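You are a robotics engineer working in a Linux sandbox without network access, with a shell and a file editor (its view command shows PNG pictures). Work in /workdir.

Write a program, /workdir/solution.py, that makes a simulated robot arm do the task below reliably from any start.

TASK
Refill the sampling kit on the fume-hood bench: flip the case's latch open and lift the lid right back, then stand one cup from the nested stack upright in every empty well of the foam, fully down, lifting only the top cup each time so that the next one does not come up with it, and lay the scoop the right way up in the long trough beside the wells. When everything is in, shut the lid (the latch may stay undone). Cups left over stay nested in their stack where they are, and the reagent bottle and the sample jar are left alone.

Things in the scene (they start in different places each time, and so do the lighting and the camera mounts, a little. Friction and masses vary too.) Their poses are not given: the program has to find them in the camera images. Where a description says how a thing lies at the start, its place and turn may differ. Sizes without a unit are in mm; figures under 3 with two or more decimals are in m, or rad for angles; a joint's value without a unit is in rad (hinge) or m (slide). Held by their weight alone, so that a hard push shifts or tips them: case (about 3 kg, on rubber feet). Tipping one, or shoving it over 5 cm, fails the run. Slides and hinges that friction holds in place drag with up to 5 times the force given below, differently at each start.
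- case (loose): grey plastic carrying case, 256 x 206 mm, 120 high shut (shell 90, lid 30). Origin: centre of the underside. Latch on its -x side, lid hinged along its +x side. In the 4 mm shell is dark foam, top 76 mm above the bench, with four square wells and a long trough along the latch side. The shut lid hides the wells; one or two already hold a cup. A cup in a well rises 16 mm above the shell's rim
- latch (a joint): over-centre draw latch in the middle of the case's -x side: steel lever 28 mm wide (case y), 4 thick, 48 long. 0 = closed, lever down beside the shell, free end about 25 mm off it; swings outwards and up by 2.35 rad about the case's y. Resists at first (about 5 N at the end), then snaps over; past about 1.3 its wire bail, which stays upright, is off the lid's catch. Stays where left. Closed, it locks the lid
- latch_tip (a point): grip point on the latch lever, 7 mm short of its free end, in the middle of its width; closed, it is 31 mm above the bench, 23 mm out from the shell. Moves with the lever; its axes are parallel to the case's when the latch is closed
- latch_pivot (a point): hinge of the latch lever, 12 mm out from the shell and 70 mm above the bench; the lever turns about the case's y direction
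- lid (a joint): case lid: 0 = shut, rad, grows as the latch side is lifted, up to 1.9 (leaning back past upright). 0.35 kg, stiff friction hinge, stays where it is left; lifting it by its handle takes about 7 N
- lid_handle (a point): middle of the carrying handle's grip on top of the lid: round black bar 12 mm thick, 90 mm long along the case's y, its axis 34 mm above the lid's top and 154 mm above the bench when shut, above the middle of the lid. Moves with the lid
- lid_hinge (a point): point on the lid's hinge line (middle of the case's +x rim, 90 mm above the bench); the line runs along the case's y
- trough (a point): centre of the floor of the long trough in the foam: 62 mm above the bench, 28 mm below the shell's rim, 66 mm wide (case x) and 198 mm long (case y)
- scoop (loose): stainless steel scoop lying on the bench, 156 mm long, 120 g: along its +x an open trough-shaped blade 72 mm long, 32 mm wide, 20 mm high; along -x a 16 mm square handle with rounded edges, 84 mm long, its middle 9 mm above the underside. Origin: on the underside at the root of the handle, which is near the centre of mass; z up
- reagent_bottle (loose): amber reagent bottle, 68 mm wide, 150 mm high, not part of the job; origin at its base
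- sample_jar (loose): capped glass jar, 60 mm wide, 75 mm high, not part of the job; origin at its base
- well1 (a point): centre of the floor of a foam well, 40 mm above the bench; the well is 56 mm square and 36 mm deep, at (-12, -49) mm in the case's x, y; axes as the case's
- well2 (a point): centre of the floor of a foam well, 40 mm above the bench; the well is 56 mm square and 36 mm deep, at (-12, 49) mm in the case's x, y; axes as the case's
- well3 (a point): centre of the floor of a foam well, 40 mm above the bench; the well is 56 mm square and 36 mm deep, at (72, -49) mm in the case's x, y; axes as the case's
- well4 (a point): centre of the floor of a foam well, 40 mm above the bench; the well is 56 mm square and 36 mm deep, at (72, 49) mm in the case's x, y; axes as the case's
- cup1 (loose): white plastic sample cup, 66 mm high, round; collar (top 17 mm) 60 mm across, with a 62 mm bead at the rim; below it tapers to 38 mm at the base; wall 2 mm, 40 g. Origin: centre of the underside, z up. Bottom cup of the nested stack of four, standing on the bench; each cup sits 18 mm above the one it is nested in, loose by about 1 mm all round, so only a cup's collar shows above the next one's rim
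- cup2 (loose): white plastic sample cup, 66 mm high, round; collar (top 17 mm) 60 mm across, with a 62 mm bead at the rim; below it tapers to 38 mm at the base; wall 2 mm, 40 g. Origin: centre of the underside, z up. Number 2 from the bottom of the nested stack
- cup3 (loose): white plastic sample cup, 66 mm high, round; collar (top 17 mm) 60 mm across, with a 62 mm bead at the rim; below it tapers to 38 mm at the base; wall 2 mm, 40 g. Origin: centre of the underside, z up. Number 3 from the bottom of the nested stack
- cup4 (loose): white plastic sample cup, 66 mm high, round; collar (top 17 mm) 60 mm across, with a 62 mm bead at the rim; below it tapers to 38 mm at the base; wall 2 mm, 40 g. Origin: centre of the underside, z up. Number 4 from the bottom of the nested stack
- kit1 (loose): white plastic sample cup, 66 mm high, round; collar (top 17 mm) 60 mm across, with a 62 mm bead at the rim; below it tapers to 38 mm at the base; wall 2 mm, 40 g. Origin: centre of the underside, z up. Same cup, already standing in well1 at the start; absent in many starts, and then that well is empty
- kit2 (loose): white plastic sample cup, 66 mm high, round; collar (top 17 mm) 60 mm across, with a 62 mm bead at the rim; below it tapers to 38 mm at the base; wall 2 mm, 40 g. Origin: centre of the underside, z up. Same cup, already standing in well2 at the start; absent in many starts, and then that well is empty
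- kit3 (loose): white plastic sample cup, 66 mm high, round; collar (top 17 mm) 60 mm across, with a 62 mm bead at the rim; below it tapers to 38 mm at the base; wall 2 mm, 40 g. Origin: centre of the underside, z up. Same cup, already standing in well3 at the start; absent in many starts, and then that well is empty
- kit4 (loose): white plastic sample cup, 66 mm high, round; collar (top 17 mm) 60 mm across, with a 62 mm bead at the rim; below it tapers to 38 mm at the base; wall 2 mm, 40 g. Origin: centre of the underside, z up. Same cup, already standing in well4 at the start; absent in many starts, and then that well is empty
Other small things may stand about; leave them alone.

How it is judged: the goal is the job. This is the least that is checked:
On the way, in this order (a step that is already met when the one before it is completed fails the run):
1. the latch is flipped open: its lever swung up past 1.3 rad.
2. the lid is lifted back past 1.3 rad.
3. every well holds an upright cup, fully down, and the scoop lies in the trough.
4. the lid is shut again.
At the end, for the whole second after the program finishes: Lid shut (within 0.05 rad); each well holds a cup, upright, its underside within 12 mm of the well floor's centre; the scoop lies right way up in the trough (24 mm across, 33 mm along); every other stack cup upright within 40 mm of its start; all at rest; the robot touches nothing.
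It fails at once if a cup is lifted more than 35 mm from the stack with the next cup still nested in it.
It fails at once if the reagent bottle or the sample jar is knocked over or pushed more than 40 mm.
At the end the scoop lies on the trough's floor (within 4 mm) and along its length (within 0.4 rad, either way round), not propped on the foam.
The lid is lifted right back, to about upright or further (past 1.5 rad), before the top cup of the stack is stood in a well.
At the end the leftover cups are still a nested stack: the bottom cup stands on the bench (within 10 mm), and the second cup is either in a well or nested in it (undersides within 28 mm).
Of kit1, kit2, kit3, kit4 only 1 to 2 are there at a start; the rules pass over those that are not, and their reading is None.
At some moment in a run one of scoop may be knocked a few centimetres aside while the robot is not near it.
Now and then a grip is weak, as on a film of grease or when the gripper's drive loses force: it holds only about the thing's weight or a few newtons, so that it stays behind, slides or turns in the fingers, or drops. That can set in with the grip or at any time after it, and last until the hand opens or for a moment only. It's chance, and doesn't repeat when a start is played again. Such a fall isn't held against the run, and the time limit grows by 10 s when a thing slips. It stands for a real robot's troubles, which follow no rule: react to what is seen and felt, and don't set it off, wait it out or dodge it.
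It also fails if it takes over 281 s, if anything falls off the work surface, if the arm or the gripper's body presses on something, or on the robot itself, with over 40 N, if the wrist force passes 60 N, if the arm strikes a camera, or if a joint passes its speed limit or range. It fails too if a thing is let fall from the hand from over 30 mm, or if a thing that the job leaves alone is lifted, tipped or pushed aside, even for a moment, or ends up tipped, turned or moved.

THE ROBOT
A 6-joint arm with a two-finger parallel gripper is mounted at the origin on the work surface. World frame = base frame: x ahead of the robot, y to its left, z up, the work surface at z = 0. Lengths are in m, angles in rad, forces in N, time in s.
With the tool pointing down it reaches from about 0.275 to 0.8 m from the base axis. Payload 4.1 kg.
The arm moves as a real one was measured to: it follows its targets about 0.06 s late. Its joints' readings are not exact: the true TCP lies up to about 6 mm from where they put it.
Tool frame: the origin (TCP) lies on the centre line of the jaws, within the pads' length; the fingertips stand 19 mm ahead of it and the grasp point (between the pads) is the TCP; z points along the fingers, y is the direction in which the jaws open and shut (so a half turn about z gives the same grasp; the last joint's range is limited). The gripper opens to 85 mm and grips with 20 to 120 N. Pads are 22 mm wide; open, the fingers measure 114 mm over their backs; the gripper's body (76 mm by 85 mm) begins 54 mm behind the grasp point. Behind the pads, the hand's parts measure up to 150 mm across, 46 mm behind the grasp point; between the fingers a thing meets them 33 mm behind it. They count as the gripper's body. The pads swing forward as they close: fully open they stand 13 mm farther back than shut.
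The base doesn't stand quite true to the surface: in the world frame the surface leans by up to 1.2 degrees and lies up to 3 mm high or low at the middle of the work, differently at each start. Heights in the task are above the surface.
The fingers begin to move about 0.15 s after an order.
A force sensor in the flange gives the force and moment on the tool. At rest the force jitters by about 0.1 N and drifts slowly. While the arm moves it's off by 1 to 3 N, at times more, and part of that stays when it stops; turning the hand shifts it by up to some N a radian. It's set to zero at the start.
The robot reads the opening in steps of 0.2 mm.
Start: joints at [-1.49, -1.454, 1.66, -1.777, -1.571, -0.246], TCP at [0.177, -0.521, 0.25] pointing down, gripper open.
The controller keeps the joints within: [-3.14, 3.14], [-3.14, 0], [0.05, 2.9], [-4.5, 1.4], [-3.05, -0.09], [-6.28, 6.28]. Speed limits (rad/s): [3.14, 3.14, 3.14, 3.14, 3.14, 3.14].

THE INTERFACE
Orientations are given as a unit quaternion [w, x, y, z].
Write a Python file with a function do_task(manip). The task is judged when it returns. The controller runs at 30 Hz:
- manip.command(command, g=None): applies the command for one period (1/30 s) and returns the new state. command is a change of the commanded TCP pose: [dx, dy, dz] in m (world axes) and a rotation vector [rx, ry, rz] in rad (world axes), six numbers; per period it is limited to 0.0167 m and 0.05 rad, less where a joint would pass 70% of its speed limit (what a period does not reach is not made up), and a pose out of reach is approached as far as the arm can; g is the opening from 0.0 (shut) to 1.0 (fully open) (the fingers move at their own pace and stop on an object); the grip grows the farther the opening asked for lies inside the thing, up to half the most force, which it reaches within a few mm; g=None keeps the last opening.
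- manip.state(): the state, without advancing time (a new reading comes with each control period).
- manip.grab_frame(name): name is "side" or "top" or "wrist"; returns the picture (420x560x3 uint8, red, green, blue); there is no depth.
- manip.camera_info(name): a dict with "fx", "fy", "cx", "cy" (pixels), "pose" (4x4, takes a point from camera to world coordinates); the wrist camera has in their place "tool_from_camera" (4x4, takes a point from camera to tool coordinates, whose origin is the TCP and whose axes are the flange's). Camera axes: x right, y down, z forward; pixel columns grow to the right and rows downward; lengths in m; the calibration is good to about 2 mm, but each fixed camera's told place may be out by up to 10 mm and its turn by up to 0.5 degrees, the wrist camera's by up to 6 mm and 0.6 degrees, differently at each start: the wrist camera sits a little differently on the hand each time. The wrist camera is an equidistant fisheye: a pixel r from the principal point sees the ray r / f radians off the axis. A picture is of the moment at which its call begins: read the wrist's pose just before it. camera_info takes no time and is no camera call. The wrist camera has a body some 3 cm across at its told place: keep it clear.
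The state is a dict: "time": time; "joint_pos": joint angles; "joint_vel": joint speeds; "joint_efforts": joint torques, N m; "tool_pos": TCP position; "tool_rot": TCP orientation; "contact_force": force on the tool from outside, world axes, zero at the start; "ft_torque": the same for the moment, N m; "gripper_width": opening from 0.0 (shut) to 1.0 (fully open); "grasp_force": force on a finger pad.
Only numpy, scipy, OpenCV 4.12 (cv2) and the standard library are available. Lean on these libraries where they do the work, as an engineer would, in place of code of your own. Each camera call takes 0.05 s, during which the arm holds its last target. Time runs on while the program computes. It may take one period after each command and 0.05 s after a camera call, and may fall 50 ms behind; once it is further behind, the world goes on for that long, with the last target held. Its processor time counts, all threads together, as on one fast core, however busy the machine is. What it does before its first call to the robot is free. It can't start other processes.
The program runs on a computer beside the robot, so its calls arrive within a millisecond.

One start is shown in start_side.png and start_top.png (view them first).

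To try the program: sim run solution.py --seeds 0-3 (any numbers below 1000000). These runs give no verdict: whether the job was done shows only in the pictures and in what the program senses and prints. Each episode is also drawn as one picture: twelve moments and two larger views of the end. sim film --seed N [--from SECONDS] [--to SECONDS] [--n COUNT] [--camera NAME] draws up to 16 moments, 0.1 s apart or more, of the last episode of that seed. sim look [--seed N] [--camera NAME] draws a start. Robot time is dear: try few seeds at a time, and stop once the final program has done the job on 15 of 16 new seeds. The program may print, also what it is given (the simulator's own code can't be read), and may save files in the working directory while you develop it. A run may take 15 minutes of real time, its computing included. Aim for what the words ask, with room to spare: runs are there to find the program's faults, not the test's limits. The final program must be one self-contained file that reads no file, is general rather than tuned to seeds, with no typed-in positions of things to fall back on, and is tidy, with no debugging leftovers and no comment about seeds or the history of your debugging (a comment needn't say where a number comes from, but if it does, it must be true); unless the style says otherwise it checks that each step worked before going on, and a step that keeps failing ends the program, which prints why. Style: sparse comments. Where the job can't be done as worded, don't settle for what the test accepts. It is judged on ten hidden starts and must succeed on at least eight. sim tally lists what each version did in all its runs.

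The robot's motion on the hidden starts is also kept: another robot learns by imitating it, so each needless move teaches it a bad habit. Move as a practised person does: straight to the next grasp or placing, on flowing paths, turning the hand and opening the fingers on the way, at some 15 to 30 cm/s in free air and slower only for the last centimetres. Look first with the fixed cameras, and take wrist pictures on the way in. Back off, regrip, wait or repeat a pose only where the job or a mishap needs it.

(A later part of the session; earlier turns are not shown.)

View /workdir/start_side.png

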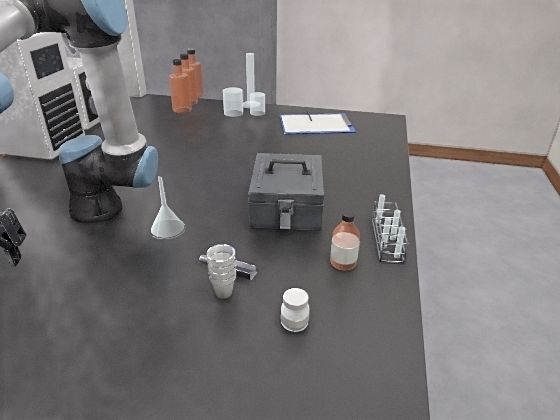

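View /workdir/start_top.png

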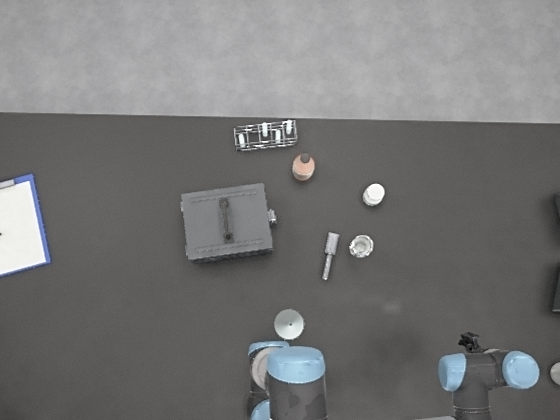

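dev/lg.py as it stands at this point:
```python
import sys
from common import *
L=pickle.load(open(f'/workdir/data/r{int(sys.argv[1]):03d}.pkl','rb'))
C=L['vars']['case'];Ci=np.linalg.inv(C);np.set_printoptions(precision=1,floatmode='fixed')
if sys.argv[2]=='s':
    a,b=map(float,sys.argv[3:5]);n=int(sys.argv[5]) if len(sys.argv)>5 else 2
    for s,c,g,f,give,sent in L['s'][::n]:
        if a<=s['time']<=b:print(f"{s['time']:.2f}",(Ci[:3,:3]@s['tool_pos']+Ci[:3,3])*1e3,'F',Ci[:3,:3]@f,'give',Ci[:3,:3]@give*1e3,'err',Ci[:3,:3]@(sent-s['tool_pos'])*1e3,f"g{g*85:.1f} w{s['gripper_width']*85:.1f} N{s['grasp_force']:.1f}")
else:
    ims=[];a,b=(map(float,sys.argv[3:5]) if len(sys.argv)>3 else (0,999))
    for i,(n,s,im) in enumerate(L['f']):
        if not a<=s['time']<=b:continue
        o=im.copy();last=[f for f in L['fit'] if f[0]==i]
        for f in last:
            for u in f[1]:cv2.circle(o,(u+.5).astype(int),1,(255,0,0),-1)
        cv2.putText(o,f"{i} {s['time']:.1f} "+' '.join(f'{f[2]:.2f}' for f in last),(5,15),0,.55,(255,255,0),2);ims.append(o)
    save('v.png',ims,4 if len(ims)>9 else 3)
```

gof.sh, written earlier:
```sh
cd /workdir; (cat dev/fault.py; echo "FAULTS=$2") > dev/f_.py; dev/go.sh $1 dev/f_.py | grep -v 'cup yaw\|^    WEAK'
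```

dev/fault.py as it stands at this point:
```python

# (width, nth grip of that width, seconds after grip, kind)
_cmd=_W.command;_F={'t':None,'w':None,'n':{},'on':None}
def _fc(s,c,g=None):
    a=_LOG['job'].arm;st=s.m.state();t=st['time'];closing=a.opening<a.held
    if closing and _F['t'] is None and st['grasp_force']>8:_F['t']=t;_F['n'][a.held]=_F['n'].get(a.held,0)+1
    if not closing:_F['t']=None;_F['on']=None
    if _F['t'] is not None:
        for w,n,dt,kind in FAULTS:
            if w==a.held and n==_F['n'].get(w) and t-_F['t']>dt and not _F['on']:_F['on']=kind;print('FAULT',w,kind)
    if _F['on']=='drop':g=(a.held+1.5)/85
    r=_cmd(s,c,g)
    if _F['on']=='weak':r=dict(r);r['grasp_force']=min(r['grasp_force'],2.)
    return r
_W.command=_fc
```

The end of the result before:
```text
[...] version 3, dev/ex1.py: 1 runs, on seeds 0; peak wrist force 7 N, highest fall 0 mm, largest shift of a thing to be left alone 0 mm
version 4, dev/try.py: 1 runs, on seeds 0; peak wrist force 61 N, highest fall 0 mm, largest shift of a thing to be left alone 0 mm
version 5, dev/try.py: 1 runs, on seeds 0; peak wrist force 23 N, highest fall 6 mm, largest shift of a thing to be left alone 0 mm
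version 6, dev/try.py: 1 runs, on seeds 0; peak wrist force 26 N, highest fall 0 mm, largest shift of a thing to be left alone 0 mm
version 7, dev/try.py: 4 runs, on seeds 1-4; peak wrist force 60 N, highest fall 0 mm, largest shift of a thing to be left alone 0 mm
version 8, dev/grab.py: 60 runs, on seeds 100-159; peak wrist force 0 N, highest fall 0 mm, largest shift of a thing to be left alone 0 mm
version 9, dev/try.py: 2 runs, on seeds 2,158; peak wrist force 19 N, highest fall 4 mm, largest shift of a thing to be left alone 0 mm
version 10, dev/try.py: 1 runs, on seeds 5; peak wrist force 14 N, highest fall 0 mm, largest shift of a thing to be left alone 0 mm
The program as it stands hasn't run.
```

```bash
cd /workdir; cat -n solution.py | sed -n 1000,1300p
```

```text
  1000	        return [i for i, ring in enumerate(rings) if ring < 1.25 * foam]
  1001	
  1002	    def in_well(self, cup, i):
  1003	        offset = inv(self.seated(WELLS[i])) @ cup
  1004	        return np.hypot(*offset[:2, 3]) < 0.011 and abs(offset[2, 3]) < 0.007 and tilt_of(offset) < 0.2
  1005	
  1006	    def cup_grasp(self, cup, yaw):
  1007	        """The hand's pose on a cup's collar, and the same relative to the cup."""
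  1008	        axis = (inv(self.case) @ cup)[:3, 2]
  1009	        tilt = np.arccos(min(axis[2], 1))
  1010	        # The fingertips reach 12 mm down the collar, well short of the rim of a cup below.
  1011	        grip = shift(0, 0, -12) @ down(0) @ shift(0, 0, -tip_ahead(CUP_WIDTH))
  1012	        if tilt < 0.3:
  1013	            return placed(self.case @ rz(yaw), cup[:3, 3]) @ grip, grip
  1014	        # A fallen cup is taken aslant, so that the hand leans the other way once the cup is upright.
  1015	        grip = shift(0, 0, -9) @ ry(0.42 * tilt) @ down(0) @ shift(0, 0, 8 - tip_ahead(CUP_WIDTH))
  1016	        return placed(self.case @ rz(np.arctan2(-axis[1], -axis[0])) @ ry(-tilt), cup[:3, 3]) @ grip, grip
  1017	
  1018	    def pick_cup(self, cup, solids):
  1019	        """Returns the cup's measured pose and the grip on it, which is None if it stayed behind."""
  1020	        arm = self.arm
  1021	        upright = tilt_of(cup) < 0.3
  1022	        shape, sigma = (cup_rim, (5, 5, 8, 5, 5, 1)) if upright else (cup_silhouette, (5, 5, 5, 80, 80, 1))
  1023	        yaw, room = best(CUP_YAW + span(1.5, 0.15), lambda yaw: 0.004 * abs(yaw - CUP_YAW),
  1024	                         lambda yaw: clearance([self.cup_grasp(cup, yaw)[0]], 78, solids), 0.025)
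  1025	        print("cup yaw", yaw, room)
  1026	        if room < -0.004:
  1027	            raise Failure("there is no room for the hand round the cup")
  1028	        arm.opening = 78
  1029	        grasp = self.cup_grasp(cup, yaw)[0]
  1030	        if apart(arm.goal, grasp) > 0.02 or not upright:
  1031	            arm.move(self.at_cruise(arm.goal, 0.03), self.at_cruise(grasp, 0.03))
  1032	        arm.move(lifted(grasp, 0.07))
  1033	        view = self.wrist()
  1034	        cup0 = cup
  1035	        cup = locate(view, shape, cup, (20, 20, 6) if upright else (6, 6, 6), sigma)[0]
  1036	        arm.move(lifted(self.cup_grasp(cup, yaw)[0], 0.028), speed=0.16)
  1037	        cup, share = fit([view, self.wrist()], shape, cup, sigma)
  1038	        print("rim", share, (cup - cup0)[:3, 3] / MM, tilt_of(cup))
  1039	        if share < 0.45:
  1040	            raise Failure("the wrist camera does not find the cup")
  1041	        grasp, grip = self.cup_grasp(cup, yaw)
  1042	        touched = arm.touching(8)
  1043	        if arm.move(lifted(grasp, 0.01), speed=0.08, until=touched) or arm.arrive(grasp, 0.06, touched):
  1044	            return cup, None
  1045	        return cup, grip if self.lift(CUP_WIDTH, 0.06) else None
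  1046	
  1047	    def place_cup(self, grip, i):
  1048	        """Stand the held cup in a well. False if it does not end up there."""
  1049	        arm = self.arm
  1050	        seated = self.seated(WELLS[i]) @ rz(CUP_YAW)
  1051	        target = lifted(seated, 0.003)
  1052	        if not self.carry(target @ grip, 0.068, 0.04):
  1053	            return False
  1054	        view = self.wrist()
  1055	        expected = view.tool @ inv(grip)
  1056	        held, share = locate(view, cup_rim, lifted(expected, -0.003), (4, 0, 5), (4, 2, 6, 30, 150, 1))
  1057	        slip = inv(expected) @ held
  1058	        print("held", share, slip[:3, 3] / MM, tilt_of(slip))
  1059	        if share > 0.6 and (np.linalg.norm(slip[:3, 3]) > 0.003 or tilt_of(slip) > 0.07):
  1060	            grip = inv(held) @ view.tool
  1061	        arm.lower(target @ grip)
  1062	        print("seat", (arm.pose - target @ grip)[:3, 3] / MM, arm.force)
  1063	        arm.release(74)
  1064	        cup, share = locate(self.wrist(), cup_rim, seated, (6, 6, 4), (4, 4, 6, 40, 40, 1))
  1065	        print("placed", share, (inv(seated) @ cup)[:3, 3] / MM, tilt_of(inv(seated) @ cup))
  1066	        arm.move(lifted(arm.goal, 0.025), speed=NEAR)
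  1067	        arm.move(self.at_cruise(arm.goal, 0.03))
  1068	        return share > 0.5 and self.in_well(cup, i)
  1069	
  1070	    def find_loose_cup(self, empty):
  1071	        """After a slip: look under the hand, then wherever the top camera sees something new."""
  1072	        arm = self.arm
  1073	        known = [self.seated(w) for i, w in enumerate(WELLS) if i not in empty] + [self.stack_top()]
  1074	
  1075	        def places():
  1076	            below = self.bench(arm.goal[:3, 3])
  1077	            yield lambda z: below + (0, 0, z)
  1078	            top = self.clear_view()
  1079	            old = self.spots + [top.at_height(apply(T, vec(0, 0, -20)), 0) for T in known]
  1080	            for spot in find_cup_sized(*lit_plan(top)):
  1081	                if all(np.linalg.norm(spot - p) > 0.02 for p in old):
  1082	                    yield lambda z: top.at_height(spot, self.bench(spot)[2] + z)
  1083	
  1084	        for place in places():
  1085	            raised_up = self.in_case(place(0.09)) or np.linalg.norm(place(0) - self.stack) < 0.04
  1086	            centres = [place(z) for z in (np.arange(0.058, 0.135, 0.012) if raised_up else (0.028, 0.036))]
  1087	            arm.move(self.at_cruise(arm.goal, 0.03))
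  1088	            arm.arrive(self.at_cruise(placed(self.case @ down(CUP_YAW), centres[0]), 0.02), FAST)
  1089	            cup, share = find_cup(self.wrist(), centres, self.case)
  1090	            print("found", share, apply(inv(self.case), cup[:3, 3]) / MM, tilt_of(cup))
  1091	            if share > 0.65 and all(np.linalg.norm((cup - T)[:3, 3]) > 0.011 for T in known):
  1092	                return cup
  1093	        raise Failure("a cup slipped from the hand and cannot be found")
  1094	
  1095	    def fill_wells(self):
  1096	        self.arm.opening = 78
  1097	        self.arm.move(self.case @ shift(-10, 10, 260) @ down(CUP_YAW))
  1098	        view = self.wrist()
  1099	        self.see_case(view, OPEN_CASE, (18, 12, 0), (4, 4, 2, 3, 3, 20), reverse=0)
  1100	        empty, loose, mishaps = self.empty_wells(view), None, 0
  1101	        if len(empty) not in (2, 3):
  1102	            raise Failure(f"{len(empty)} wells look empty")
  1103	        while empty:
  1104	            if mishaps > TRIES:
  1105	                raise Failure("the cups keep slipping or do not seat")
  1106	            if loose is None:
  1107	                cup, grip = self.pick_cup(self.stack_top(), self.things)
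  1108	                self.stack = cup[:3, 3] - self.stack_height() * self.case[:3, 2]
  1109	                self.cups -= grip is not None
  1110	            else:
  1111	                loose, grip = self.pick_cup(loose, self.solids(loose[:3, 3]))
  1112	            if grip is None:
  1113	                mishaps += 1
  1114	            elif self.place_cup(grip, empty[0]):
  1115	                empty, loose = empty[1:], None
  1116	            else:
  1117	                mishaps += 1
  1118	                loose = self.find_loose_cup(empty)
  1119	                if any(self.in_well(loose, i) for i in empty):
  1120	                    empty, loose = [i for i in empty if not self.in_well(loose, i)], None
  1121	
  1122	    # Scoop
  1123	
  1124	    def scoop_grip(self):
  1125	        """The hand's pose relative to the scoop that keeps clear of its neighbours: as it comes in,
  1126	        and once the square handle has lined up with the pads."""
  1127	        solids = self.solids(self.scoop[:3, 3])
  1128	
  1129	        def grip(x, pitch, roll, flip):
  1130	            tip = 2.5 + 11 * np.sin(abs(pitch)) + 20 * np.sin(abs(roll))
  1131	            return shift(x, 0, min(tip, 9)) @ rx(roll) @ ry(pitch) @ down(flip) @ shift(0, 0, -tip_ahead(SCOOP_WIDTH))
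  1132	
  1133	        def gap(option):
  1134	            T = self.scoop @ grip(*option)
  1135	            return clearance([T] + [T @ shift(0, 0, -d) for d in (35, 70)], 30, solids)
  1136	
  1137	        turn = {flip: abs(yaw_of(rz(np.pi / 2) @ inv(self.case) @ self.scoop @ rz(flip))) for flip in (0, np.pi)}
  1138	        options = [o for o in product((-15, -30, -45, -60, -72), (0, -0.25, 0.25, -0.5, 0.5),
  1139	                                      (0, -0.15, 0.15, -0.3, 0.3), turn)
  1140	                   if turn[o[3]] < 2.3 and abs(o[1]) + 2 * abs(o[2]) < 0.9]
  1141	        (x, pitch, roll, flip), room = best(
  1142	            options, lambda o: -0.00007 * o[0] + 0.006 * abs(o[1]) + 0.025 * abs(o[2]) + 0.0005 * turn[o[3]], gap, 0.013)
  1143	        print("scoop", (x, pitch, roll, flip), room)
  1144	        return grip(x, pitch, roll, flip), rx(-roll) @ grip(x, pitch, roll, flip), room
  1145	
  1146	    def see_scoop(self, view):
  1147	        results = []
  1148	        for z in (62, 76, 90, 106) if self.in_case(self.scoop[:3, 3]) else (0,):
  1149	            centre = self.bench(self.scoop[:3, 3]) + vec(0, 0, z)
  1150	            for guess in (placed(self.scoop, centre), find_scoop(view, centre, 0.17)):
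  1151	                if guess is not None:
  1152	                    T = placed(self.case, self.bench(guess[:3, 3])) @ shift(0, 0, z) @ rz(yaw_of(inv(self.case) @ guess))
  1153	                    poses = np.vstack([T @ rz(a) @ grid(span(8, 2), span(8, 2)) for a in span(0.08, 0.04)])
  1154	                    sigma = (5, 5, 8, 150, 150, 50) if z else (5, 5, 2, 3, 3, 50)
  1155	                    results.append(fit([view], SCOOP, search([view], SCOOP, poses), sigma))
  1156	        T, share = max(results, key=lambda r: r[1])
  1157	        print("scoop seen", [round(float(r[1]), 2) for r in results], apply(inv(self.case), T[:3, 3]) / MM, (T - self.scoop)[:3, 3] / MM)
  1158	        if share > 0.6:
  1159	            self.scoop = T
  1160	        return share > 0.6
  1161	
  1162	    def in_trough(self):
  1163	        offset = inv(self.case @ frame(TROUGH)) @ self.scoop
  1164	        return np.all(abs(offset[:3, 3]) < vec(17, 28, 5)) and abs(offset[0, 0]) < 0.25 and tilt_of(offset) < 0.12
  1165	
  1166	    def find_scoop_again(self):
  1167	        top = self.clear_view()
  1168	        scoop = find_scoop(top, vec(520, 0, 0), 0.42)
  1169	        if scoop is None:
  1170	            raise Failure("the scoop is not in sight")
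  1171	        p = top.at_height(scoop[:3, 3], 0.08)
  1172	        self.scoop = placed(scoop, self.bench(p if self.in_case(p) else scoop[:3, 3]))
  1173	
  1174	    def pick_scoop(self):
  1175	        """Returns the grip on the scoop, or None if it stayed behind."""
  1176	        arm = self.arm
  1177	        coming, grip, room = self.scoop_grip()
  1178	        if room < -0.004:
  1179	            raise Failure("there is no room for the hand round the scoop")
  1180	        above = self.scoop @ coming @ shift(0, 0, -70)
  1181	        if apart(arm.goal, above) > 0.02 or np.linalg.norm(turn_of(above @ inv(arm.goal))) > 0.3:
  1182	            arm.move(raised(above, arm.goal[2, 3]))
  1183	        arm.move(above, speed=0.22)
  1184	        self.scoop = fit([self.wrist()], SCOOP, self.scoop, (3, 3, 1.5, 3, 3, 30))[0]
  1185	        grasp = self.scoop @ coming
  1186	        arm.move(grasp @ shift(0, 0, -40), speed=0.2)
  1187	        touched = arm.touching(6)
  1188	        if not arm.move(grasp @ shift(0, 0, -12), speed=NEAR, until=touched):
  1189	            arm.arrive(grasp, 0.05, touched)
  1190	        print("grasp", (arm.pose - grasp)[:3, 3] / MM, arm.force)
  1191	        if np.linalg.norm((arm.goal - grasp)[:3, 3]) > 0.006 or not self.lift(SCOOP_WIDTH, 0.03):
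  1192	            return None
  1193	        self.free_scoop(grip)
  1194	        return grip
  1195	
  1196	    def free_scoop(self, grip):
  1197	        """Sidestep if the scoop's way straight up is barred, as it is under the latch."""
  1198	        start, solids = self.arm.goal, self.solids(self.scoop[:3, 3])
  1199	        load = apply(inv(grip), np.vstack([SCOOP[:, :3], box_outline(0, 72, 16, 0)[:, :3]]))
  1200	
  1201	        def aside(step):
  1202	            return placed(start, start[:3, 3] + step)
  1203	
  1204	        def gap(step):
  1205	            return clearance([lifted(aside(step), z) for z in (0, 0.03, 0.06, 0.09)], SCOOP_WIDTH, solids, load)
  1206	        steps = [rz(a)[:3, 0] * d for a in np.arange(8) * np.pi / 4 for d in (0.02, 0.04, 0.06)]
  1207	        step, room = best([np.zeros(3)] + steps, lambda step: 0.05 * np.linalg.norm(step), gap, 0.006)
  1208	        print("free", step, room)
  1209	        if step.any():
  1210	            self.arm.move(aside(step), lifted(aside(step), 0.02), speed=NEAR)
  1211	
  1212	    def place_scoop(self, grip):
  1213	        """Lay the held scoop in the trough. False if it is not seen to lie there."""
  1214	        arm = self.arm
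  1215	        laid = min((self.case @ frame(TROUGH) @ rz(a) @ shift(6, 0, 0) for a in (np.pi / 2, -np.pi / 2)),
  1216	                   key=lambda T: (T @ grip)[:3, 0] @ self.case[:3, 1])
  1217	        seat = lifted(laid, 0.003) @ grip
  1218	        self.scoop = None
  1219	        if not self.carry(seat, grip[2, 3], 0.09, 0.035):
  1220	            self.scoop = arm.goal @ inv(grip)
  1221	            return False
  1222	        arm.lower(seat)
  1223	        print("seat", (arm.pose - seat)[:3, 3] / MM, arm.force)
  1224	        arm.release(26)
  1225	        arm.move(lifted(seat, 0.03), speed=NEAR)
  1226	        arm.move(self.at_cruise(seat, 0.02))
  1227	        self.scoop, share = locate(self.wrist(), SCOOP, laid, (8, 6, 0), (5, 5, 3, 30, 30, 60))
  1228	        print("laid", share, (inv(laid) @ self.scoop)[:3, 3] / MM, turn_of(inv(laid) @ self.scoop))
  1229	        return share > 0.5 and self.in_trough()
  1230	
  1231	    def stow_scoop(self):
  1232	        arm = self.arm
  1233	        for _ in range(TRIES + 1):
  1234	            arm.opening = 30
  1235	            self.scoop = placed(self.case @ rz(yaw_of(inv(self.case) @ self.scoop)), self.bench(self.scoop[:3, 3]))
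  1236	            above = self.scoop @ self.scoop_grip()[0] @ shift(0, 0, -70)
  1237	            if apart(arm.goal, above) > 0.04 or self.in_case(above[:3, 3]):
  1238	                arm.move(self.at_cruise(arm.goal, 0.03), self.at_cruise(above, 0.03), self.at_cruise(above, 0.05))
  1239	            else:
  1240	                arm.move(self.at_cruise(above, 0.1))
  1241	            if not self.see_scoop(self.wrist()):
  1242	                self.find_scoop_again()
  1243	            elif self.in_trough():
  1244	                return
  1245	            else:
  1246	                grip = self.pick_scoop()
  1247	                if grip is not None and self.place_scoop(grip):
  1248	                    return
  1249	        raise Failure("the scoop could not be laid in the trough")
  1250	
  1251	
  1252	def do_task(manip):
  1253	    cv2.setNumThreads(1)
  1254	    try:
  1255	        Job(manip).run()
  1256	    except Failure as reason:
  1257	        print(f"Stopped: {reason}.")
```

```bash
cd /workdir; sed -i 's/g=(a.held+1.5)\/85/g=(a.held+(6 if a.held==60 else 4))\/85/' dev/fault.py; dev/gof.sh 6 "[(60,1,1.1,'drop'),(16,1,1.0,'drop')]"
```

```text
seed 6: ran (12.39 s, 0.22 s of it while the program computed)
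  peaks (forces smoothed over 0.04 s; joint_speed as a share of its limit): {'wrist_N': 61.91, 'joint_speed': 0.58}
  printed:
    [0.4] stack [118, 58] 1
    [0.4] latch (0.6, 0, 0) 0.013
    [2.8] case 1.0 [7.386 2.31  4.206] [ 9.291 -5.351  8.637]
    [6.9] case 1.0 [-0.946  0.167  0.113] [-0.003  0.054  0.932]
    [6.9] angle 1.88 [np.float64(1.8800000000000001)]
    [8.2] case 0.979 [0.904 0.846 0.232] [ 2.676  0.992 -1.025]
    [11.6] angle 0.88 [np.float64(0.88)]
    [12.3] Stopped: the hand meets too much force.
    log 10
seed 6 drawn, picture: /workdir/pics/film_96_6.png
1 run
```

```bash
cd /workdir/dev; python3 lg.py 10 s 8.8 12.4 2; python3 lg.py 10 f 8 13; cd ..; sim film --seed 6 --from 10 --to 12.4 --n 12
```

```text
8.80 [  0.0   0.0 180.5] F [0.6 0.0 0.3] give [-0.0  0.0  0.0] err [-0.1 -0.0 -1.4] g32.0 w32.0 N0.0
8.87 [  0.1   0.0 174.0] F [ 0.1 -0.2  0.1] give [-0.0  0.0  0.0] err [-0.1 -0.0 -1.2] g32.0 w32.0 N0.0
8.93 [  0.0   0.1 168.8] F [-0.3  0.4 -0.1] give [-0.0  0.0  0.0] err [-0.1 -0.1 -0.8] g32.0 w32.0 N0.0
9.00 [ -0.0   0.0 164.9] F [ 0.3 -0.3  0.0] give [-0.0  0.0  0.0] err [-0.0 -0.0 -0.6] g32.0 w32.0 N0.0
9.07 [  0.0   0.0 162.0] F [0.0 0.0 0.4] give [-0.0  0.0  0.0] err [-0.0 -0.0 -0.5] g32.0 w32.0 N0.0
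9.13 [ -0.0   0.0 160.0] F [-0.2  0.1 -0.1] give [-0.0  0.0  0.0] err [ 0.0 -0.0 -0.2] g32.0 w32.0 N0.0
9.20 [  0.0   0.0 159.1] F [-0.3  0.4  0.2] give [-0.0  0.0  0.0] err [-0.0 -0.0 -0.0] g32.0 w32.0 N0.0
9.27 [  0.0   0.0 158.9] F [-0.3  0.1  0.0] give [-0.0  0.0  0.0] err [-0.0 -0.0  0.1] g9.8 w32.0 N0.0
9.33 [ -0.0  -0.0 159.0] F [-0.4  0.2  0.2] give [-0.0  0.0  0.0] err [0.0 0.0 0.0] g9.8 w32.0 N0.0
9.40 [ -0.0  -0.0 159.0] F [-0.3 -0.1  0.2] give [-0.0  0.0  0.0] err [ 0.0  0.0 -0.0] g9.8 w26.1 N0.0
9.47 [  0.0  -0.0 159.0] F [-0.3  0.2  0.2] give [-0.0  0.0  0.0] err [-0.0  0.0  0.0] g9.8 w16.2 N0.0
9.53 [  0.5  -0.0 159.1] F [17.7 -1.0  1.5] give [ 0.1  0.0 -0.0] err [-0.5  0.0 -0.1] g9.8 w10.5 N33.2
9.60 [  0.5  -0.0 159.1] F [4.0 0.0 2.1] give [ 0.1  0.0 -0.0] err [-0.4  0.0 -0.1] g9.8 w10.5 N34.0
9.67 [  0.6  -0.0 159.1] F [3.7 0.2 1.8] give [ 0.1  0.0 -0.0] err [-0.4  0.0 -0.1] g9.8 w10.5 N33.9
9.73 [  0.7   0.1 159.3] F [ 2.6 -1.4 -2.1] give [ 0.1  0.0 -0.0] err [-0.2 -0.1  0.3] g9.8 w10.5 N33.3
9.80 [  1.3   0.1 160.5] F [ -0.5  -6.5 -12.6] give [ 0.2 -0.0 -0.0] err [ 0.3 -0.1  1.2] g9.8 w10.5 N33.1
9.87 [  3.3   0.1 164.0] F [ -1.7  -5.9 -12.2] give [ 0.2 -0.1 -0.0] err [ 0.9 -0.2  1.8] g9.8 w10.5 N33.2
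9.93 [  6.4   0.0 169.2] F [ -2.3  -4.6 -11.8] give [ 0.2 -0.2 -0.0] err [ 1.3 -0.2  2.2] g9.8 w10.5 N33.2
10.00 [ 10.2  -0.0 175.0] F [ -4.5  -3.6 -12.3] give [ 0.2 -0.2 -0.0] err [ 1.6 -0.2  2.2] g9.8 w10.5 N33.2
10.07 [ 14.4  -0.1 180.9] F [ -6.0  -3.4 -10.6] give [ 0.2 -0.2 -0.0] err [ 1.7 -0.1  2.0] g9.8 w10.5 N33.1
10.13 [ 18.9  -0.1 186.5] F [-7.1 -2.6 -9.0] give [ 0.2 -0.2 -0.0] err [ 1.9 -0.1  1.9] g9.8 w10.5 N33.1
10.20 [ 23.6  -0.1 191.9] F [-8.4 -2.8 -8.4] give [ 0.2 -0.2 -0.0] err [ 2.0 -0.1  1.8] g9.8 w10.5 N33.0
10.27 [ 28.8  -0.1 197.0] F [-7.8 -1.9 -8.5] give [ 0.2 -0.2 -0.0] err [ 2.0 -0.1  1.8] g9.8 w10.5 N32.8
10.33 [ 34.2  -0.1 201.8] F [-8.0 -1.8 -8.6] give [ 0.2 -0.2 -0.0] err [ 2.0 -0.1  1.7] g9.8 w10.5 N32.8
10.40 [ 39.8  -0.1 206.3] F [-7.6 -0.3 -8.6] give [ 0.2 -0.2 -0.0] err [ 2.1 -0.1  1.7] g9.8 w10.5 N32.7
10.47 [ 45.6  -0.1 210.6] F [-7.8 -0.6 -8.3] give [ 0.2 -0.2 -0.0] err [ 2.1 -0.1  1.6] g9.8 w10.5 N32.6
10.53 [ 51.6  -0.1 214.5] F [-7.0 -1.0 -8.9] give [ 0.2 -0.2 -0.1] err [ 2.1 -0.2  1.6] g9.8 w10.5 N32.5
10.60 [ 57.9  -0.1 218.2] F [-8.4 -1.1 -9.1] give [ 0.2 -0.2 -0.1] err [ 2.2 -0.1  1.5] g9.8 w10.5 N32.5
10.67 [ 64.2  -0.1 221.6] F [-8.9 -0.6 -8.8] give [ 0.2 -0.2 -0.1] err [ 2.2 -0.1  1.4] g9.8 w10.5 N32.4
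10.73 [ 70.8  -0.1 224.5] F [-9.1 -1.4 -8.8] give [ 0.2 -0.2 -0.1] err [ 2.3 -0.1  1.4] g9.8 w10.5 N32.3
10.80 [ 77.5  -0.1 227.2] F [-8.7  0.0 -9.3] give [ 0.2 -0.2 -0.2] err [ 2.3 -0.2  1.3] g9.8 w10.5 N32.5
10.87 [ 84.3  -0.1 229.5] F [-8.7 -0.3 -8.3] give [ 0.2 -0.2 -0.2] err [ 2.3 -0.1  1.2] g9.8 w10.5 N32.1
10.93 [ 91.3  -0.1 231.5] F [-8.5 -0.1 -7.4] give [ 0.2 -0.2 -0.3] err [ 2.3 -0.1  1.2] g9.8 w10.5 N32.1
11.00 [ 98.3  -0.1 233.0] F [-8.7 -0.0 -8.8] give [ 0.2 -0.2 -0.4] err [ 2.3 -0.2  1.1] g9.8 w10.5 N32.0
11.07 [105.4  -0.0 234.1] F [-8.0  0.8 -9.2] give [ 0.2 -0.2 -0.5] err [ 2.3 -0.2  1.2] g9.8 w10.5 N31.9
11.13 [112.6   0.1 234.7] F [ -7.3   0.5 -12.3] give [ 0.2 -0.2 -0.7] err [ 2.2 -0.3  1.3] g9.8 w10.5 N31.8
11.20 [119.5   0.1 234.8] F [ -5.9  -1.3 -14.5] give [ 0.2 -0.2 -1.0] err [ 1.9 -0.4  1.5] g9.8 w10.5 N31.8
11.27 [125.0   0.2 234.8] F [ -3.1   0.1 -14.5] give [ 0.2 -0.2 -1.3] err [ 1.2 -0.4  1.5] g9.8 w10.5 N32.0
11.33 [128.0   0.1 234.8] F [ -4.1   0.6 -12.6] give [ 0.2 -0.2 -1.6] err [ 0.6 -0.4  1.4] g9.8 w10.5 N32.1
11.40 [128.9   0.1 234.7] F [ -5.6   0.6 -10.8] give [ 0.2 -0.2 -1.8] err [ 0.4 -0.3  1.2] g32.0 w10.5 N32.2
11.47 [129.0   0.0 234.7] F [-6.6  1.2 -8.9] give [ 0.2 -0.2 -2.0] err [ 0.4 -0.3  1.1] g32.0 w10.5 N32.3
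11.53 [128.9   0.0 234.6] F [-5.4  1.4 -8.3] give [ 0.2 -0.2 -2.1] err [ 0.4 -0.3  0.9] g32.0 w11.8 N1.7
11.65 [129.3  -0.3 235.4] F [-0.1 -0.1  0.5] give [ 0.2 -0.2 -2.0] err [0.0 0.0 0.1] g32.0 w28.7 N0.0
11.72 [129.5  -0.2 235.8] F [-0.1 -0.2 -0.1] give [ 0.2 -0.2 -1.8] err [ 0.0 -0.0  0.2] g32.0 w32.0 N0.0
11.78 [130.2  -0.1 237.7] F [-0.2 -0.3 -0.2] give [ 0.2 -0.2 -1.6] err [ 0.3 -0.1  0.7] g32.0 w32.0 N0.0
11.85 [132.2  -0.1 242.4] F [-0.4 -0.2 -0.8] give [ 0.2 -0.2 -1.5] err [ 0.7 -0.1  1.5] g32.0 w32.0 N0.0
11.92 [134.7  -0.1 249.8] F [0.3 0.2 0.1] give [ 0.1 -0.2 -1.3] err [ 0.5 -0.1  2.0] g32.0 w32.0 N0.0
11.98 [134.6  -0.2 257.4] F [ 1.0  0.1 -0.1] give [ 0.1 -0.1 -1.2] err [-0.5  0.0  1.7] g32.0 w32.0 N0.0
12.05 [129.5  -0.2 262.4] F [1.8 0.5 1.2] give [ 0.1 -0.1 -1.1] err [-1.9  0.1  0.9] g32.0 w32.0 N0.0
12.12 [120.8  -0.3 263.8] F [0.8 0.7 1.8] give [ 0.1 -0.1 -1.0] err [-2.4  0.2 -0.2] g32.0 w32.0 N0.0
12.18 [112.4  -0.3 261.7] F [-0.6 -0.1  1.8] give [ 0.1 -0.1 -0.9] err [-1.7  0.2 -1.1] g32.0 w32.0 N0.0
12.25 [106.8  -0.2 256.8] F [-0.7  0.1  1.4] give [ 0.1 -0.1 -0.8] err [-0.7  0.1 -1.6] g32.0 w32.0 N0.3
12.32 [103.4  -0.5 251.5] F [-2.0 -0.0  3.0] give [ 0.1 -0.1 -0.7] err [-0.1  0.4 -2.5] g32.0 w32.0 N19.6
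picture: /workdir/pics/part_4_6.png
```

View /workdir/v.png

View /workdir/pics/part_4_6.png

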